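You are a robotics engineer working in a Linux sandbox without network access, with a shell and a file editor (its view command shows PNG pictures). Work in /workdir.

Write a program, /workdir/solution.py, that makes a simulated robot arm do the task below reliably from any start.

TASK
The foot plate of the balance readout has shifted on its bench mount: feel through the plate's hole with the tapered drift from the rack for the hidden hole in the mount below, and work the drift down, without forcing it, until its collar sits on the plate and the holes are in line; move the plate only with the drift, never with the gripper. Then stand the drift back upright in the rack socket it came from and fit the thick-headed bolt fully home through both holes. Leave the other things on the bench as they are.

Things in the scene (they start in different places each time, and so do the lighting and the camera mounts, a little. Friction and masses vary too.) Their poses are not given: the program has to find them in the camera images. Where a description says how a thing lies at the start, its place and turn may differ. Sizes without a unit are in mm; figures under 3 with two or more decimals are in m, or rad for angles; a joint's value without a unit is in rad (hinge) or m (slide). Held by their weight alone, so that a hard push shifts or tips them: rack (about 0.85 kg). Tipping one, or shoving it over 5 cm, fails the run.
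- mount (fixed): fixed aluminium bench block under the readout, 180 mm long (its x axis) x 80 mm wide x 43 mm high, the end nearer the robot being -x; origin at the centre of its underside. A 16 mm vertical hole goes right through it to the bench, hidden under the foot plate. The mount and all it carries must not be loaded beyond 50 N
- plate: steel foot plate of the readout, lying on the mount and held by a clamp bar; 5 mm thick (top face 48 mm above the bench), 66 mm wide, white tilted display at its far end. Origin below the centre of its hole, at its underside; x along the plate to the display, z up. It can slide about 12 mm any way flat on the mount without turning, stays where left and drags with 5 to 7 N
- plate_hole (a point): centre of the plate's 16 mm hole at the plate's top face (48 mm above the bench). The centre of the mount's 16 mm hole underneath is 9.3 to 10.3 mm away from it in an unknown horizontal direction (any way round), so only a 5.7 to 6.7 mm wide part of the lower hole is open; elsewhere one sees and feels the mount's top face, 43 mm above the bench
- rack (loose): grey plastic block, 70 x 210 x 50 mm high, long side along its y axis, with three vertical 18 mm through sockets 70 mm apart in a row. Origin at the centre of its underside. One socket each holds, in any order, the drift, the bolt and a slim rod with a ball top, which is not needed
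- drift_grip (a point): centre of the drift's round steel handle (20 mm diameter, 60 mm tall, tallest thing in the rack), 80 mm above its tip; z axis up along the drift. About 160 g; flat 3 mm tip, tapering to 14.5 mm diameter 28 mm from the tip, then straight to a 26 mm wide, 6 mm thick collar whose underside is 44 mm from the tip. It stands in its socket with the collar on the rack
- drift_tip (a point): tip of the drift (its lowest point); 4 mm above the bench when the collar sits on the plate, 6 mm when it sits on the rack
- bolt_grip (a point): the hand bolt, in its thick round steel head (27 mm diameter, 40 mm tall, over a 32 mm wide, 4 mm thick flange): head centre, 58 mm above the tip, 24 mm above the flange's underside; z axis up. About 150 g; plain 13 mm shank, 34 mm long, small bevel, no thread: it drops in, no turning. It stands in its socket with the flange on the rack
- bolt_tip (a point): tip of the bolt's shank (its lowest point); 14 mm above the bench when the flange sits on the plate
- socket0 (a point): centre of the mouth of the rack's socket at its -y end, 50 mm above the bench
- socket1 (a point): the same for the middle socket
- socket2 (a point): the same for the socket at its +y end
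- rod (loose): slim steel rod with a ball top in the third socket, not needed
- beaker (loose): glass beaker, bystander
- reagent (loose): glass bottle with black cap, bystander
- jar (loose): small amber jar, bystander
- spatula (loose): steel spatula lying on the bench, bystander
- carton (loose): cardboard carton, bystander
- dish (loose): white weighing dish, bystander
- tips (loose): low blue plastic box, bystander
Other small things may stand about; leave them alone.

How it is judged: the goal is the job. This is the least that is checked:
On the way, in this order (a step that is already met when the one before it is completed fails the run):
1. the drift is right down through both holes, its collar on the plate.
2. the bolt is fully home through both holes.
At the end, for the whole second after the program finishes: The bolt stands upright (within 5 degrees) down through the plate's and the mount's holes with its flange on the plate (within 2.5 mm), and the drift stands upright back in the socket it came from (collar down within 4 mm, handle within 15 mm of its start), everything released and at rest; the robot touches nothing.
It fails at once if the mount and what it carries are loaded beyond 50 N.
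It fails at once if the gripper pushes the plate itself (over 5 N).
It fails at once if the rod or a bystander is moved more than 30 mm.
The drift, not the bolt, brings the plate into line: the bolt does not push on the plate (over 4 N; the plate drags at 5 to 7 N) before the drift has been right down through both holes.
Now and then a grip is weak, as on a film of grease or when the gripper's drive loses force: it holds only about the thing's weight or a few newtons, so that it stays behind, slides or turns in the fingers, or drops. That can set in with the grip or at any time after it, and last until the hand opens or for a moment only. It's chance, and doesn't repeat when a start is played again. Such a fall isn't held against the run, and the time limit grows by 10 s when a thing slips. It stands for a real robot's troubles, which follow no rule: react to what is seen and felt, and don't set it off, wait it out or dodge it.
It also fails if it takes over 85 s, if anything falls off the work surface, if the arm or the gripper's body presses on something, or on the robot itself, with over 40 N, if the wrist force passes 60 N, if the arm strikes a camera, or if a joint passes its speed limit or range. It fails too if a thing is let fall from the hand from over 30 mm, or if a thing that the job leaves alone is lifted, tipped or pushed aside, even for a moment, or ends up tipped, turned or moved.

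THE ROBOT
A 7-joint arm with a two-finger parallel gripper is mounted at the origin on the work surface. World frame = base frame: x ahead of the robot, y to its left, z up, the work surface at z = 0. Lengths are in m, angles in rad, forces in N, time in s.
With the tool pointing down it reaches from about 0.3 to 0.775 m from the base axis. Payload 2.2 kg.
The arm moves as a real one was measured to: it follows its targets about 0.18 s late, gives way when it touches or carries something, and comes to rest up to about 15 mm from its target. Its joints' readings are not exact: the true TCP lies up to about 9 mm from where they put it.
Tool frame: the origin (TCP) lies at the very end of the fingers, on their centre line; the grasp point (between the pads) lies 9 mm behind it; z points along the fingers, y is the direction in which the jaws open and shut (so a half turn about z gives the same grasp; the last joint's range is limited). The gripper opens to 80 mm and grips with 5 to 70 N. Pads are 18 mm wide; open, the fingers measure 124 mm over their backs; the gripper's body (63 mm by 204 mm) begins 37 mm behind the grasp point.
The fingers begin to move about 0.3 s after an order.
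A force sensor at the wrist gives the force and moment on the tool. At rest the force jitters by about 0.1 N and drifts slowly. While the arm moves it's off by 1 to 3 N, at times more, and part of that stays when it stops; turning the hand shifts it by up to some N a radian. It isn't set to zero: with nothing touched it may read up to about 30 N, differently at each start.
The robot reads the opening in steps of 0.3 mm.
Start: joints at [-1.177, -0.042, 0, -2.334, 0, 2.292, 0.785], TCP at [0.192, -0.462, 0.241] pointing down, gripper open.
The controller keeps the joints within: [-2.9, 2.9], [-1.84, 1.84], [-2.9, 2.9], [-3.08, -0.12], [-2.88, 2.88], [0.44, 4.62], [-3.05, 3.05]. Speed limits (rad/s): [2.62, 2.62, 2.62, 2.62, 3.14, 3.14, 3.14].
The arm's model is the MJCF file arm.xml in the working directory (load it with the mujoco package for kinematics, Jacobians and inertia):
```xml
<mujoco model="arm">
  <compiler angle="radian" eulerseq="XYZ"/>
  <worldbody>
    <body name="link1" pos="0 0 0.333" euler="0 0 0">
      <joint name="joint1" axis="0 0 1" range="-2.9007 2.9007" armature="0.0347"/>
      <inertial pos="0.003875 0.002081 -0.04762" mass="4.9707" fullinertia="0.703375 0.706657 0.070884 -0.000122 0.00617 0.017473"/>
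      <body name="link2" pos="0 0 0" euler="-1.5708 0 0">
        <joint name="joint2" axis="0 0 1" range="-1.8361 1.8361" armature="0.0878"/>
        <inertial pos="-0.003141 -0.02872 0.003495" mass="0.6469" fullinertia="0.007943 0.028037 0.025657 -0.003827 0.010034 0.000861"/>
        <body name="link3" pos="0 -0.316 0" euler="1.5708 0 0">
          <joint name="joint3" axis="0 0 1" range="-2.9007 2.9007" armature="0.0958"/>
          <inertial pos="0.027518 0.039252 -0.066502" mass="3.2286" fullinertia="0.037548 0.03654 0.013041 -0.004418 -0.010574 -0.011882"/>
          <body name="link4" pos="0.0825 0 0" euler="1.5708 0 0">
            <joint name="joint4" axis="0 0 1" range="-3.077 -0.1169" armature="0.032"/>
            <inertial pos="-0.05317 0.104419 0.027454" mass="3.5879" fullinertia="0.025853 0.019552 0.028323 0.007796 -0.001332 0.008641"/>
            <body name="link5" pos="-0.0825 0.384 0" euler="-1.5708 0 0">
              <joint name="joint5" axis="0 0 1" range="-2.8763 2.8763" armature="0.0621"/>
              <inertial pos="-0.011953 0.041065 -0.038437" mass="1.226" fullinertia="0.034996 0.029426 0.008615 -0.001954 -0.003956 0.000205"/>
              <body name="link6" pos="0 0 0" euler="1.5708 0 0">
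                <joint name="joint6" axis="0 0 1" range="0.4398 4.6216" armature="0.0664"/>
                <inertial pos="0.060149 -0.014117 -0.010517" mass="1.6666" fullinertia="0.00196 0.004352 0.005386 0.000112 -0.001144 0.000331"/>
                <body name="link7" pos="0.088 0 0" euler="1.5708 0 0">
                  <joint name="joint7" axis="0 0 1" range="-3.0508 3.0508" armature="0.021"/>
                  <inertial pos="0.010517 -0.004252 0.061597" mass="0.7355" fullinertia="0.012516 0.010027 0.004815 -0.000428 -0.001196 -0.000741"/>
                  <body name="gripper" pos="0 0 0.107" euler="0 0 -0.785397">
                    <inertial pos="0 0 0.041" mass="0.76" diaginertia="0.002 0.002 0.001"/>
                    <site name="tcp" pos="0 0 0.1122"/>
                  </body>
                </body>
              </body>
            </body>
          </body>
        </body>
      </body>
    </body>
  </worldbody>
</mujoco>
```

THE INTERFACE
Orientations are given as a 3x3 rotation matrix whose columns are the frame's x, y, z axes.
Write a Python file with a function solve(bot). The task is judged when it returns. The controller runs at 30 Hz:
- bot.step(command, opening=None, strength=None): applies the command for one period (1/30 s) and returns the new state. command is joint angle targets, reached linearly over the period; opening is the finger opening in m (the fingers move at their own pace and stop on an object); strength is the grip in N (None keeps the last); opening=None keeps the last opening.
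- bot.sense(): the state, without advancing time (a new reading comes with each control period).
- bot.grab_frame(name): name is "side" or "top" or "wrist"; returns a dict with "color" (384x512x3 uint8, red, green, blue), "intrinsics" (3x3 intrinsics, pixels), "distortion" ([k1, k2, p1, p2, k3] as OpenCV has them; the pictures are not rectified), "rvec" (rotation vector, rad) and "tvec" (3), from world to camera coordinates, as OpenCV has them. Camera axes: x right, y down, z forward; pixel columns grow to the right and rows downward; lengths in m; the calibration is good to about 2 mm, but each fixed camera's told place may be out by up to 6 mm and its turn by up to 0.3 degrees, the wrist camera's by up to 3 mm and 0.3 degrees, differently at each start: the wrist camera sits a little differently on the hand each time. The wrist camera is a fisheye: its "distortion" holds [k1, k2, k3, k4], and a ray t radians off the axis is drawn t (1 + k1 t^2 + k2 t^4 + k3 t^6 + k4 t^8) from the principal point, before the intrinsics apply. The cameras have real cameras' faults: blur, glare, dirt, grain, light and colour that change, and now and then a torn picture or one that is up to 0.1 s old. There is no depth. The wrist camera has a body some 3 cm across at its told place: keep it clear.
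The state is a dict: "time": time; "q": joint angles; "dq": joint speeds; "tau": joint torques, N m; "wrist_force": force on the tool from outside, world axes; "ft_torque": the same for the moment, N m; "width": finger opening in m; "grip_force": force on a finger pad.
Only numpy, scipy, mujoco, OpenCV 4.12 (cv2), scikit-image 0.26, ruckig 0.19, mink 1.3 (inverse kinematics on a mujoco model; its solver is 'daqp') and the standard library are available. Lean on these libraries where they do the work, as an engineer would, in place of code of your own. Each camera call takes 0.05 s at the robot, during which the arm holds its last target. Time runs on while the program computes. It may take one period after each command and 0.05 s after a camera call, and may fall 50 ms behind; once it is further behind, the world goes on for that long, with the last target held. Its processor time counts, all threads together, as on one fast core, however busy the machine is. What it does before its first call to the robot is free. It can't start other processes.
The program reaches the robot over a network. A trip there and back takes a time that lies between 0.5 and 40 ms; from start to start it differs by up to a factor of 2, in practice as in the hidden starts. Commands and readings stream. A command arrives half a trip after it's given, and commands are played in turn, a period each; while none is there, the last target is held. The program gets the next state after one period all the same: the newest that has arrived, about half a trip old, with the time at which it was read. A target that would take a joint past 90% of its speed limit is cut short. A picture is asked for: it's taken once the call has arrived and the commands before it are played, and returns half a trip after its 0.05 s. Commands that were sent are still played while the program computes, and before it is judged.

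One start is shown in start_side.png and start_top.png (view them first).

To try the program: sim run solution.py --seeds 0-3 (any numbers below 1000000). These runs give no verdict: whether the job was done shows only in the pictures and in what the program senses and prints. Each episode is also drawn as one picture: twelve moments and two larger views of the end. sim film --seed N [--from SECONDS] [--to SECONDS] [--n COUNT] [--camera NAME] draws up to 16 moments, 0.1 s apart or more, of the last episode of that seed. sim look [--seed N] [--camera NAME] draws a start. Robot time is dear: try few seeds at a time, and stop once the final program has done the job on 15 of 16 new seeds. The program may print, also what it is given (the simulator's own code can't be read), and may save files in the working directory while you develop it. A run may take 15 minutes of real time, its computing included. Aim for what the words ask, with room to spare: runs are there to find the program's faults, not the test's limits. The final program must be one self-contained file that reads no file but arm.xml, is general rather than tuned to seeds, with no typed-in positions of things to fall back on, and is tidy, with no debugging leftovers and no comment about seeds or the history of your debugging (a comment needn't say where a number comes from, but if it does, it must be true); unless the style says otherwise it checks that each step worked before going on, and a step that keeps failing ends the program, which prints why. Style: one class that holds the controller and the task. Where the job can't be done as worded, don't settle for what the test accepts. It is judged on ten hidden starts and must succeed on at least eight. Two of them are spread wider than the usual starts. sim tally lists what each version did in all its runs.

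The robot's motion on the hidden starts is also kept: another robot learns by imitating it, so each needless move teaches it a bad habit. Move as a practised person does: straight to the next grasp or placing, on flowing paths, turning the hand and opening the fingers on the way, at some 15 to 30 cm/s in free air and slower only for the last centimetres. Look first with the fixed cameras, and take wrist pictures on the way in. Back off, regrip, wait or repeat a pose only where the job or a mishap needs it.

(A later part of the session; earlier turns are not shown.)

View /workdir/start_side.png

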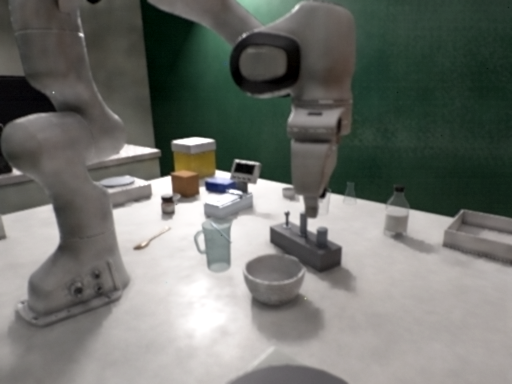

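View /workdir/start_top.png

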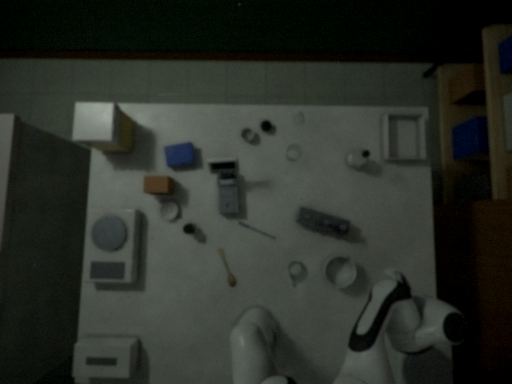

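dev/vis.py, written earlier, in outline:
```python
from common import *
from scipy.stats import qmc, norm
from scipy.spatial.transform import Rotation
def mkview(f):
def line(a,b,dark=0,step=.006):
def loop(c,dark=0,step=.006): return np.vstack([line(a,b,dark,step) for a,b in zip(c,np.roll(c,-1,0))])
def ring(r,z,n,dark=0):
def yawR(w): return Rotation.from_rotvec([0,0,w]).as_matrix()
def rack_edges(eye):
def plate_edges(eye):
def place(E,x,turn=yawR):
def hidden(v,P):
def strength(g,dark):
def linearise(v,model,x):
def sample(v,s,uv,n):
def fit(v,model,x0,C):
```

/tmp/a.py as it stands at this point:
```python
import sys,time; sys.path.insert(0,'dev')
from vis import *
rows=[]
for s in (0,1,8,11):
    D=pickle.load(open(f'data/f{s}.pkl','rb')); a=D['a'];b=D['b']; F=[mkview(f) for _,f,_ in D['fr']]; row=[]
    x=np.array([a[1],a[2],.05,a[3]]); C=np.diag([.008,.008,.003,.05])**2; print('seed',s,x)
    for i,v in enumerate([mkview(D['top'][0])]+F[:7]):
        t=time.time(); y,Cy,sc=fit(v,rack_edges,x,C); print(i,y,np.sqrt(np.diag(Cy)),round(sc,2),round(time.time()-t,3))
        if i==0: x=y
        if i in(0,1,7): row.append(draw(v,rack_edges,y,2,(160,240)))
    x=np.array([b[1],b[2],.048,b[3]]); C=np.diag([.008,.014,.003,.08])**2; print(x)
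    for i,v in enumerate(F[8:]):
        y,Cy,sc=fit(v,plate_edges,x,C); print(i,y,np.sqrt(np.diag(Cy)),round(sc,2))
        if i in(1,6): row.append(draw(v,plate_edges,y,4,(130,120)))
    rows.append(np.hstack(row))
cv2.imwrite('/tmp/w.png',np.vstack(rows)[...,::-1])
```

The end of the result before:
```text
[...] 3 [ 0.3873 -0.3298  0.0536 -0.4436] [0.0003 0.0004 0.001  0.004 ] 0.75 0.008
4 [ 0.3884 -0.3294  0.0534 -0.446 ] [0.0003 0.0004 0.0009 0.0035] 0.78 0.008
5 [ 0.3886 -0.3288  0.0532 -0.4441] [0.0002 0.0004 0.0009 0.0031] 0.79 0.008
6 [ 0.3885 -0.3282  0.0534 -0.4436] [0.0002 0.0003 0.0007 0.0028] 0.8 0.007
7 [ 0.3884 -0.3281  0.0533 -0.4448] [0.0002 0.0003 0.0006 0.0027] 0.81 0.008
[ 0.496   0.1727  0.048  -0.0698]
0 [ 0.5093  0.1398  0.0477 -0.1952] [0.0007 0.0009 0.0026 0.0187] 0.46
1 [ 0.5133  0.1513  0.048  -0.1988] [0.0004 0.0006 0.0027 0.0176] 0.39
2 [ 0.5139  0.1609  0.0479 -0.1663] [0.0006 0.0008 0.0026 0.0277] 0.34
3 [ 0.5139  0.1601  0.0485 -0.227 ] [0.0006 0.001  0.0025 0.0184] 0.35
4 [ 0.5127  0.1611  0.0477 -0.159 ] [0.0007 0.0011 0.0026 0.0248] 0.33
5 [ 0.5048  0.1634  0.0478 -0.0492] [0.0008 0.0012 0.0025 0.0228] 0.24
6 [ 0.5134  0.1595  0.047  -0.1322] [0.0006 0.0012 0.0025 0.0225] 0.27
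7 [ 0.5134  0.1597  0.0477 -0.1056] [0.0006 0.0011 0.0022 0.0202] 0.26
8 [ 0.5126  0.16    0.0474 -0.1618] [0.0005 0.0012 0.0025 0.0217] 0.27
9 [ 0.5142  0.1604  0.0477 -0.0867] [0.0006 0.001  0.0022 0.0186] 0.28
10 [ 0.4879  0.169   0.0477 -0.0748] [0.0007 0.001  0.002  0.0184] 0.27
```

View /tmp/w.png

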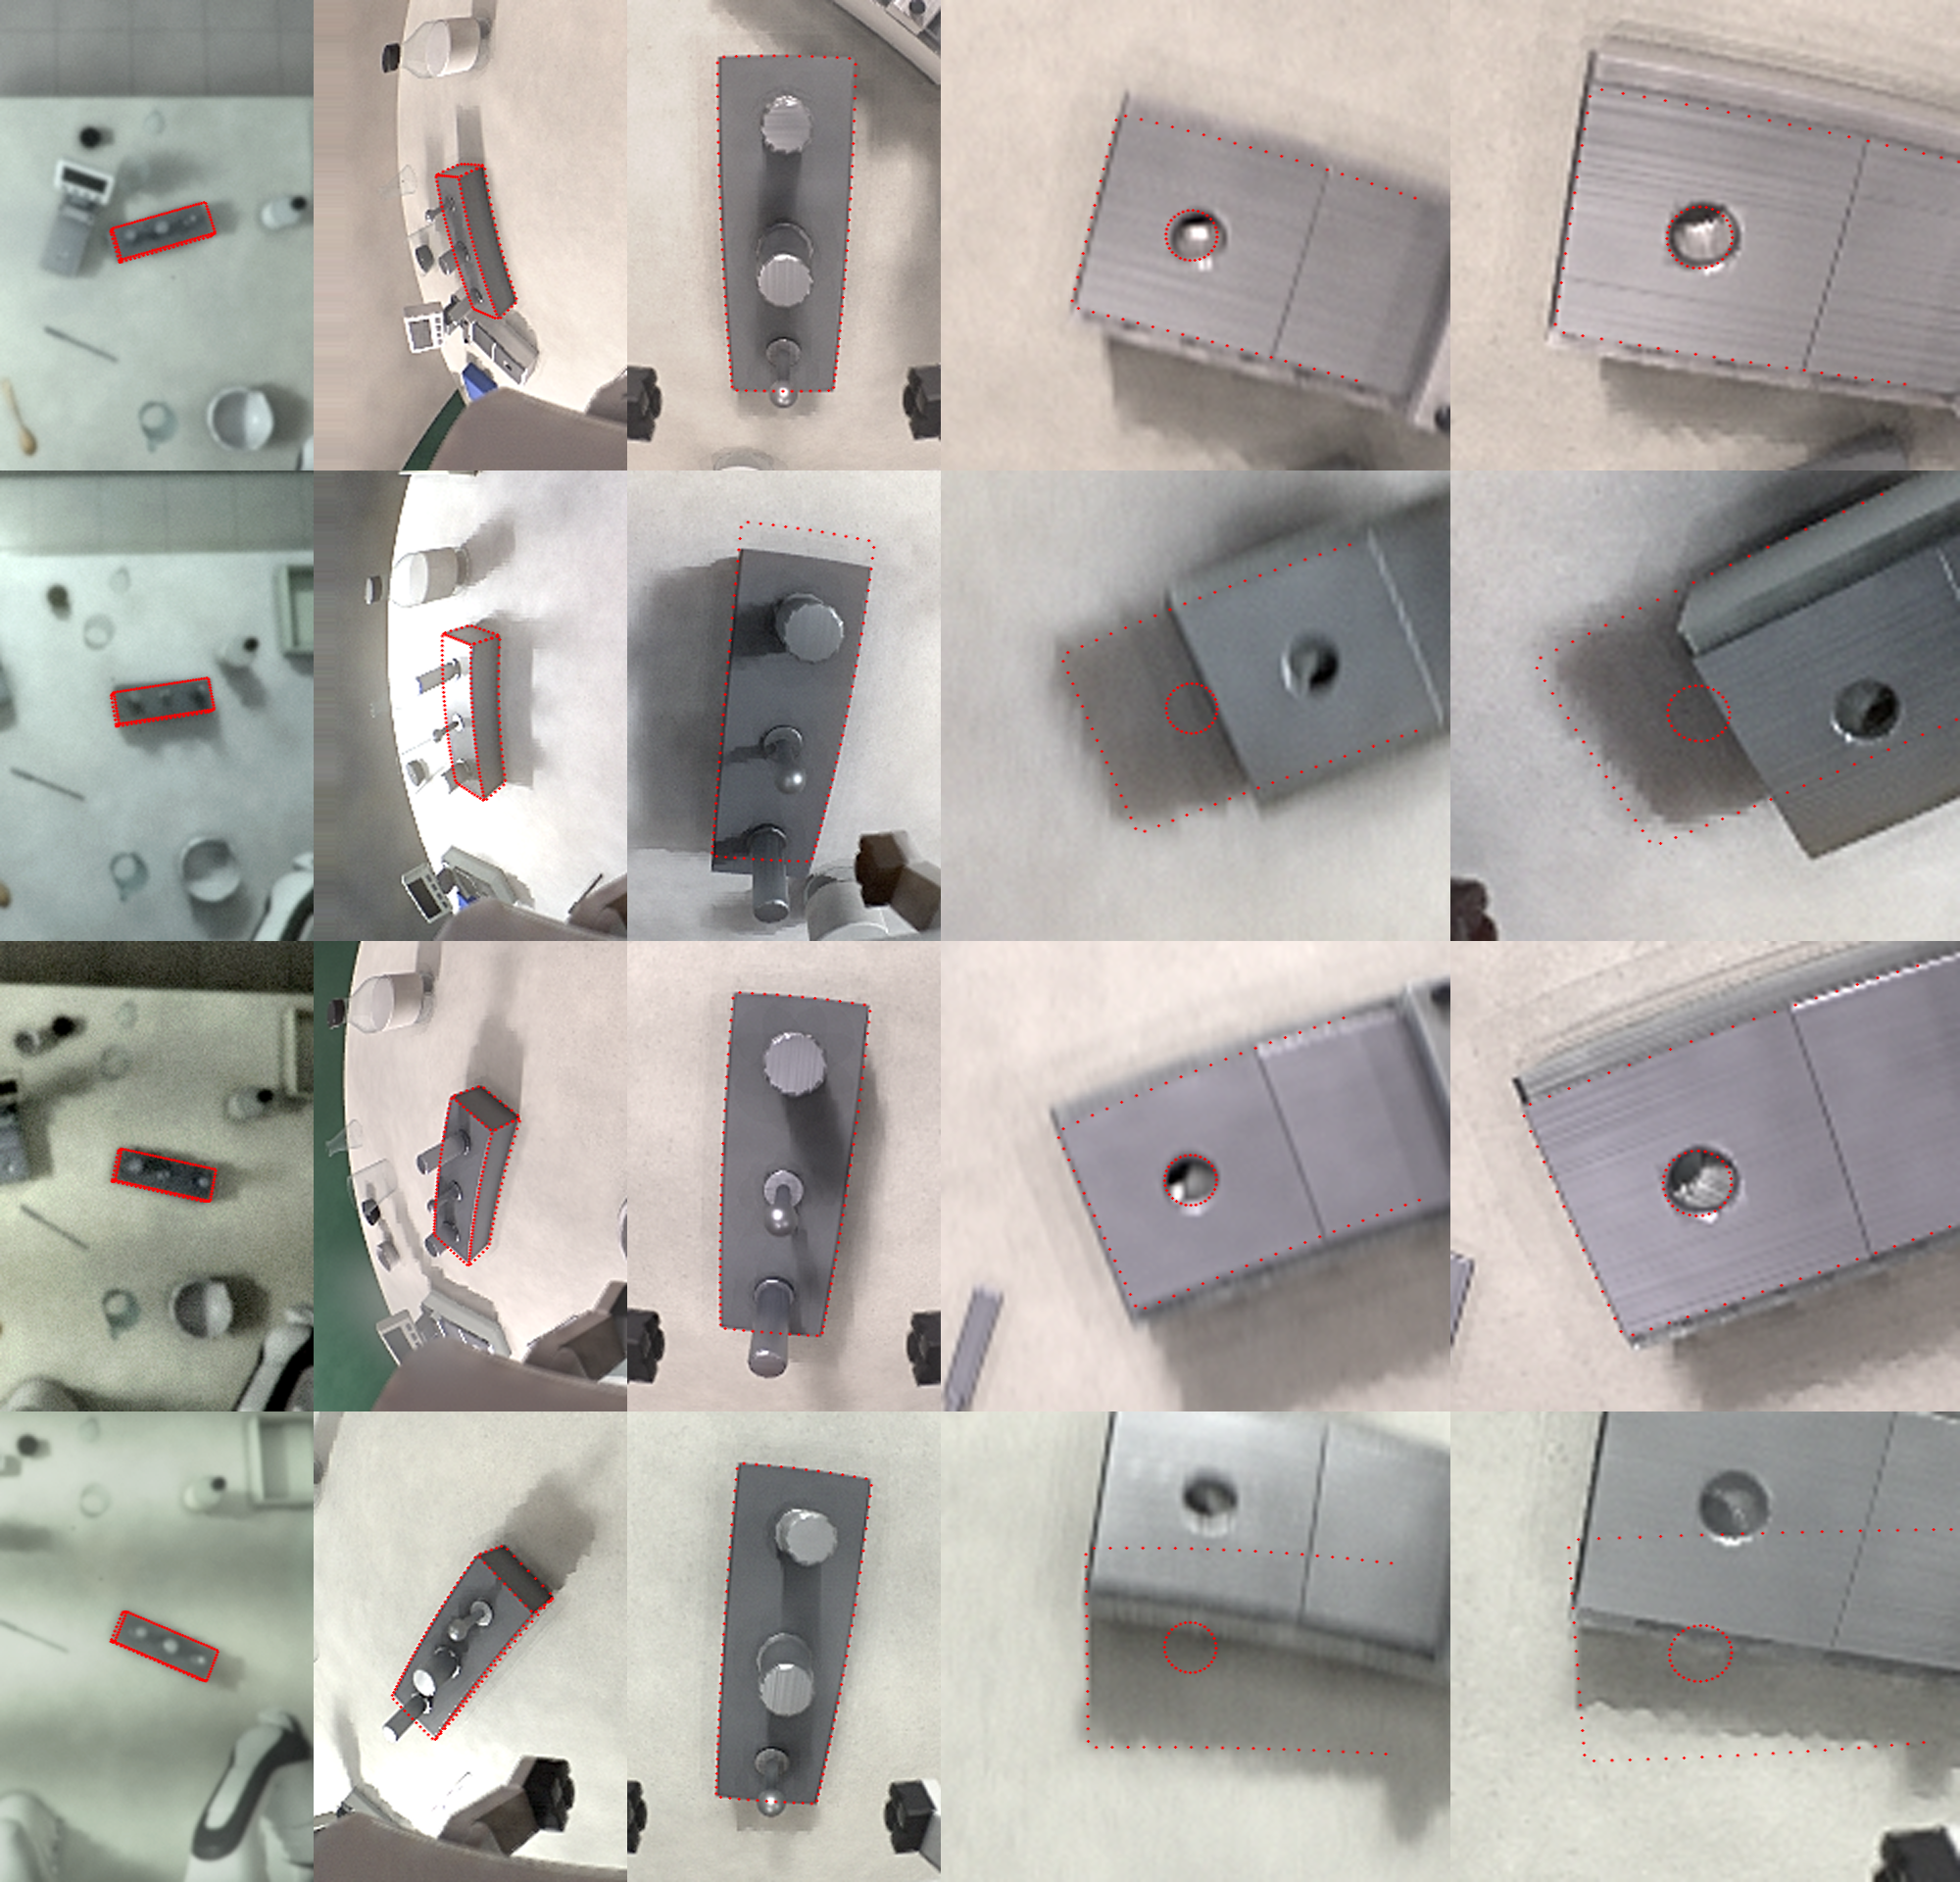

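```bash
cd /workdir; cat > /tmp/a.py <<'E'
import sys,time; sys.path.insert(0,'dev')
from vis import *
from scipy.optimize import differential_evolution as de
def mk(front=.034,r=.0087,h=.033):
    return lambda eye:np.vstack([line([-front,-h,0],[.07,-h,0],0,.005),line([.07,h,0],[-front,h,0],0,.005),line([-front,h,0],[-front,-h,0],0,.004),ring(r,0,32,1)])
V=[]
for s,x in ((0,[.580,.029,.0535,-.348]),(8,[.5289,.0788,.0535,.187])):
    D=pickle.load(open(f'data/f{s}.pkl','rb'))
    for _,f,_ in [D['fr'][i] for i in (10,11,12,14,18)]:
        v=mkview(f); y,_,sc=fit(v,mk(),np.array(x),np.diag([.002,.002,.002,.01])**2); V.append((v,y)); print(y,sc)
log,fr=pickle.load(open('data/ex.pkl','rb'))
for i in (4,6,7,8,9):
    v=mkview(fr[i][2]); y,_,sc=fit(v,mk(),np.array([.5653,.0969,.0526,.02]),np.diag([.002,.002,.002,.02])**2); V.append((v,y)); print(y,sc)
def sc(E):
    r=[]
    for v,x in V:
        uv,n,J,dark=linearise(v,lambda e:E,x)
        if len(uv)>3: r.append(strength(sample(v,.8,uv,n),dark).mean())
    return np.mean(r)
def quad(p,dark): x0,z0,x1,z1,h=p; return loop(np.array([[x0,-h,z0],[x1,-h,z1],[x1,h,z1],[x0,h,z0]]),dark,.01)
r=de(lambda p:-sc(quad(p,1)),[(.135,.16),(.045,.075),(.16,.185),(.085,.115),(.038,.05)],popsize=10,maxiter=40,seed=0); print('screen',r.x,r.fun); S=r.x
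r=de(lambda p:-sc(quad(p,0)),[(.125,.141),(.03,.05),(.168,.185),(.098,.115),(.048,.058)],popsize=10,maxiter=30,seed=0); print('frame',r.x,r.fun); Fm=r.x
for a in np.arange(-.037,-.031,.0005): print(round(a,4),round(sc(line([a,.03,0],[a,-.03,0],1)),2),round(sc(line([a,-.03,0],[a,.03,0],1)),2),'seam',round(-a,4),round(sc(line([-a,.03,0],[-a,-.03,0],1)),2),round(sc(line([-a,-.03,0],[-a,.03,0],1)),2))
for a in np.arange(.007,.0105,.00025): print(round(a,5),round(sc(ring(a,0,32,1)),2))
ims=[draw(v,lambda e:np.vstack([mk()(e),quad(S,1),quad(Fm,0)]),x,3,(300,170)) for v,x in [V[i] for i in (0,3,5,8,10,11)]]
cv2.imwrite('/tmp/w.png',np.vstack([np.hstack(ims[i:i+2]) for i in (0,2,4)])[...,::-1])
E
python /tmp/a.py
```

View /tmp/w.png

```text
[ 0.5807  0.0306  0.0532 -0.3482] 0.5812673954459993
[ 0.5807  0.031   0.0534 -0.3475] 0.5934670922758982
[ 0.5813  0.032   0.0523 -0.3422] 0.6182177622175741
[ 0.5806  0.0323  0.0542 -0.3481] 0.6650385031016026
[ 0.5804  0.0325  0.0541 -0.3497] 0.6860970549250328
[0.5311 0.0778 0.0533 0.1898] 0.6567585462536968
[0.5307 0.0782 0.0536 0.188 ] 0.6382268000554491
[0.5306 0.0789 0.0537 0.1868] 0.6440547294963985
[0.5301 0.0794 0.0536 0.1864] 0.703936018601246
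[0.5298 0.0796 0.0533 0.1852] 0.7088571104641086
[0.568  0.0968 0.052  0.0443] 0.8023582965481492
[0.5659 0.0973 0.0527 0.0386] 0.7502632340042745
[0.5653 0.0983 0.0527 0.0382] 0.7361957016829415
[0.5657 0.0983 0.0527 0.0347] 0.7792784178940729
[0.5655 0.0987 0.0523 0.0365] 0.7708456283521808
screen [0.1351 0.0726 0.16   0.1095 0.0467] -0.8191703735949799
frame [0.1289 0.0425 0.1718 0.109  0.0536] -0.581986698172161
-0.037 0.29 0.0 seam 0.037 0.01 0.26
-0.0365 0.38 0.0 seam 0.0365 0.0 0.37
-0.036 0.49 0.0 seam 0.036 0.0 0.45
-0.0355 0.53 0.02 seam 0.0355 0.0 0.46
-0.035 0.52 0.14 seam 0.035 0.04 0.4
-0.0345 0.55 0.21 seam 0.0345 0.12 0.29
-0.034 0.55 0.22 seam 0.034 0.24 0.17
-0.0335 0.5 0.22 seam 0.0335 0.36 0.03
-0.033 0.3 0.27 seam 0.033 0.5 0.0
-0.0325 0.11 0.4 seam 0.0325 0.5 0.0
-0.032 0.03 0.47 seam 0.032 0.43 0.0
-0.0315 0.01 0.44 seam 0.0315 0.33 0.0
0.007 0.46
0.00725 0.54
0.0075 0.6
0.00775 0.65
0.008 0.7
0.00825 0.74
0.0085 0.77
0.00875 0.79
0.009 0.79
0.00925 0.77
0.0095 0.74
0.00975 0.7
0.01 0.65
0.01025 0.59
0.0105 0.53
```

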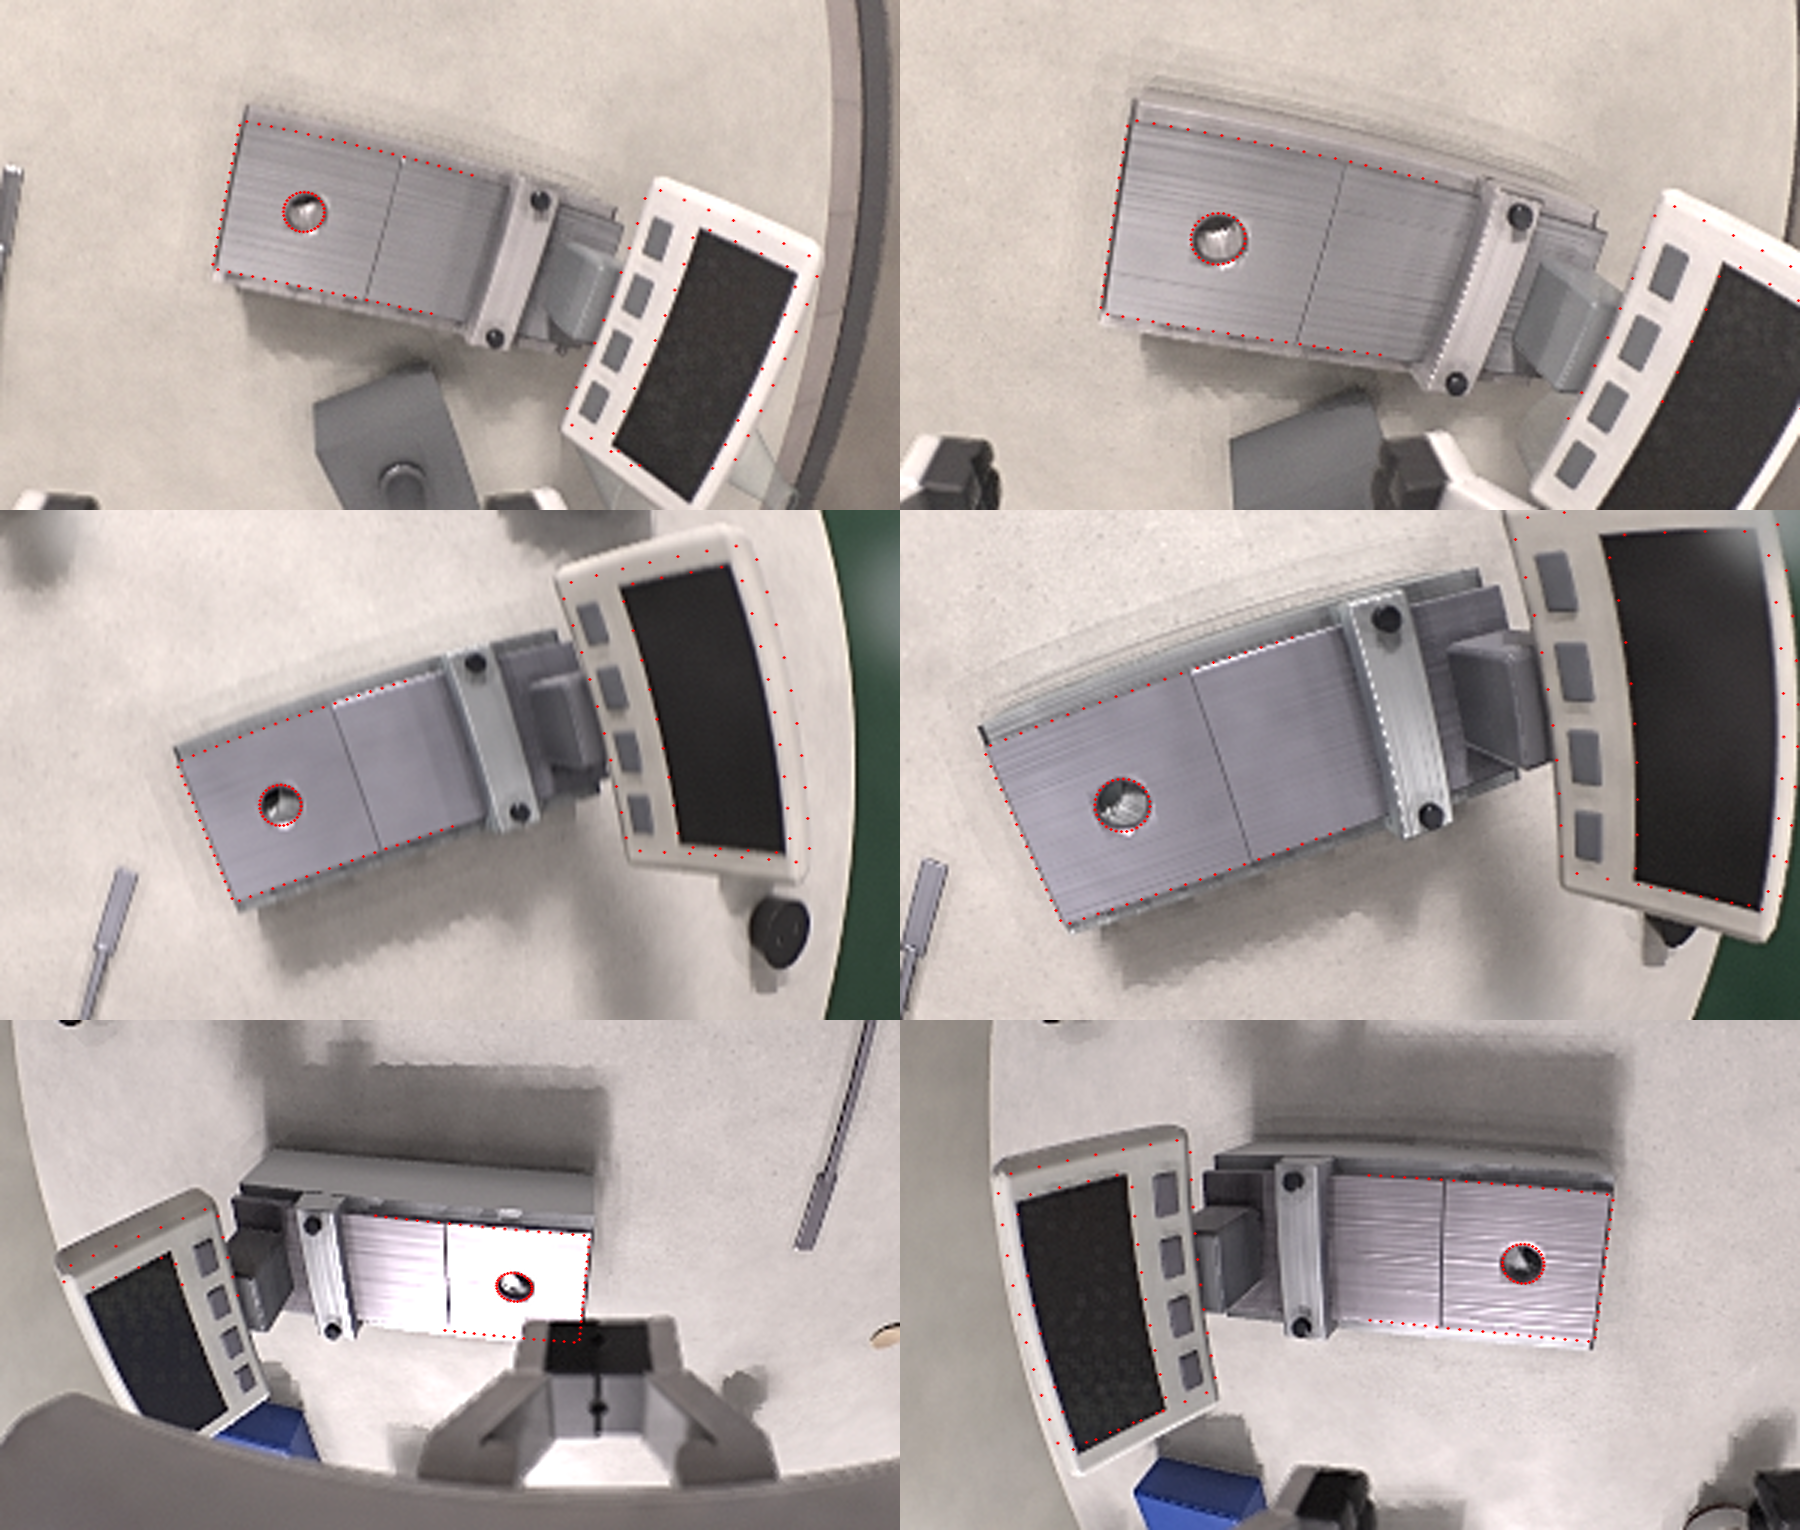

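```bash
cd /workdir; cat > /tmp/a.py <<'E'
import sys,time; sys.path.insert(0,'dev')
from vis import *
ims=[]
def one(f,s):
    p,R=fk(s['q']); w=s['width']/2; im=f['color'][225:315,110:400].astype(float); im=np.clip(im/np.percentile(im,80)*230,0,255).astype(np.uint8); im=cv2.resize(im,None,fx=3.4,fy=3.4,interpolation=cv2.INTER_CUBIC)
    P=np.array([[x,y*w,z] for x in(-.009,.009) for y in(-1,1) for z in (0,-.018)])
    for u in (proj(f,P@R.T+p)-[110,225]+.5)*3.4: cv2.circle(im,tuple(u.astype(int)),2,(255,0,0),-1)
    ims.append(im)
for s in range(8): D=load(s); one(D['wrist'][0],D['s'])
log,fr=pickle.load(open('data/ex.pkl','rb'))
for i in (2,3): one(fr[i][2],fr[i][1])
cv2.imwrite('/tmp/w.png',np.vstack([np.hstack(ims[i:i+2]) for i in range(0,10,2)])[...,::-1])
E
python /tmp/a.py
```

View /tmp/w.png

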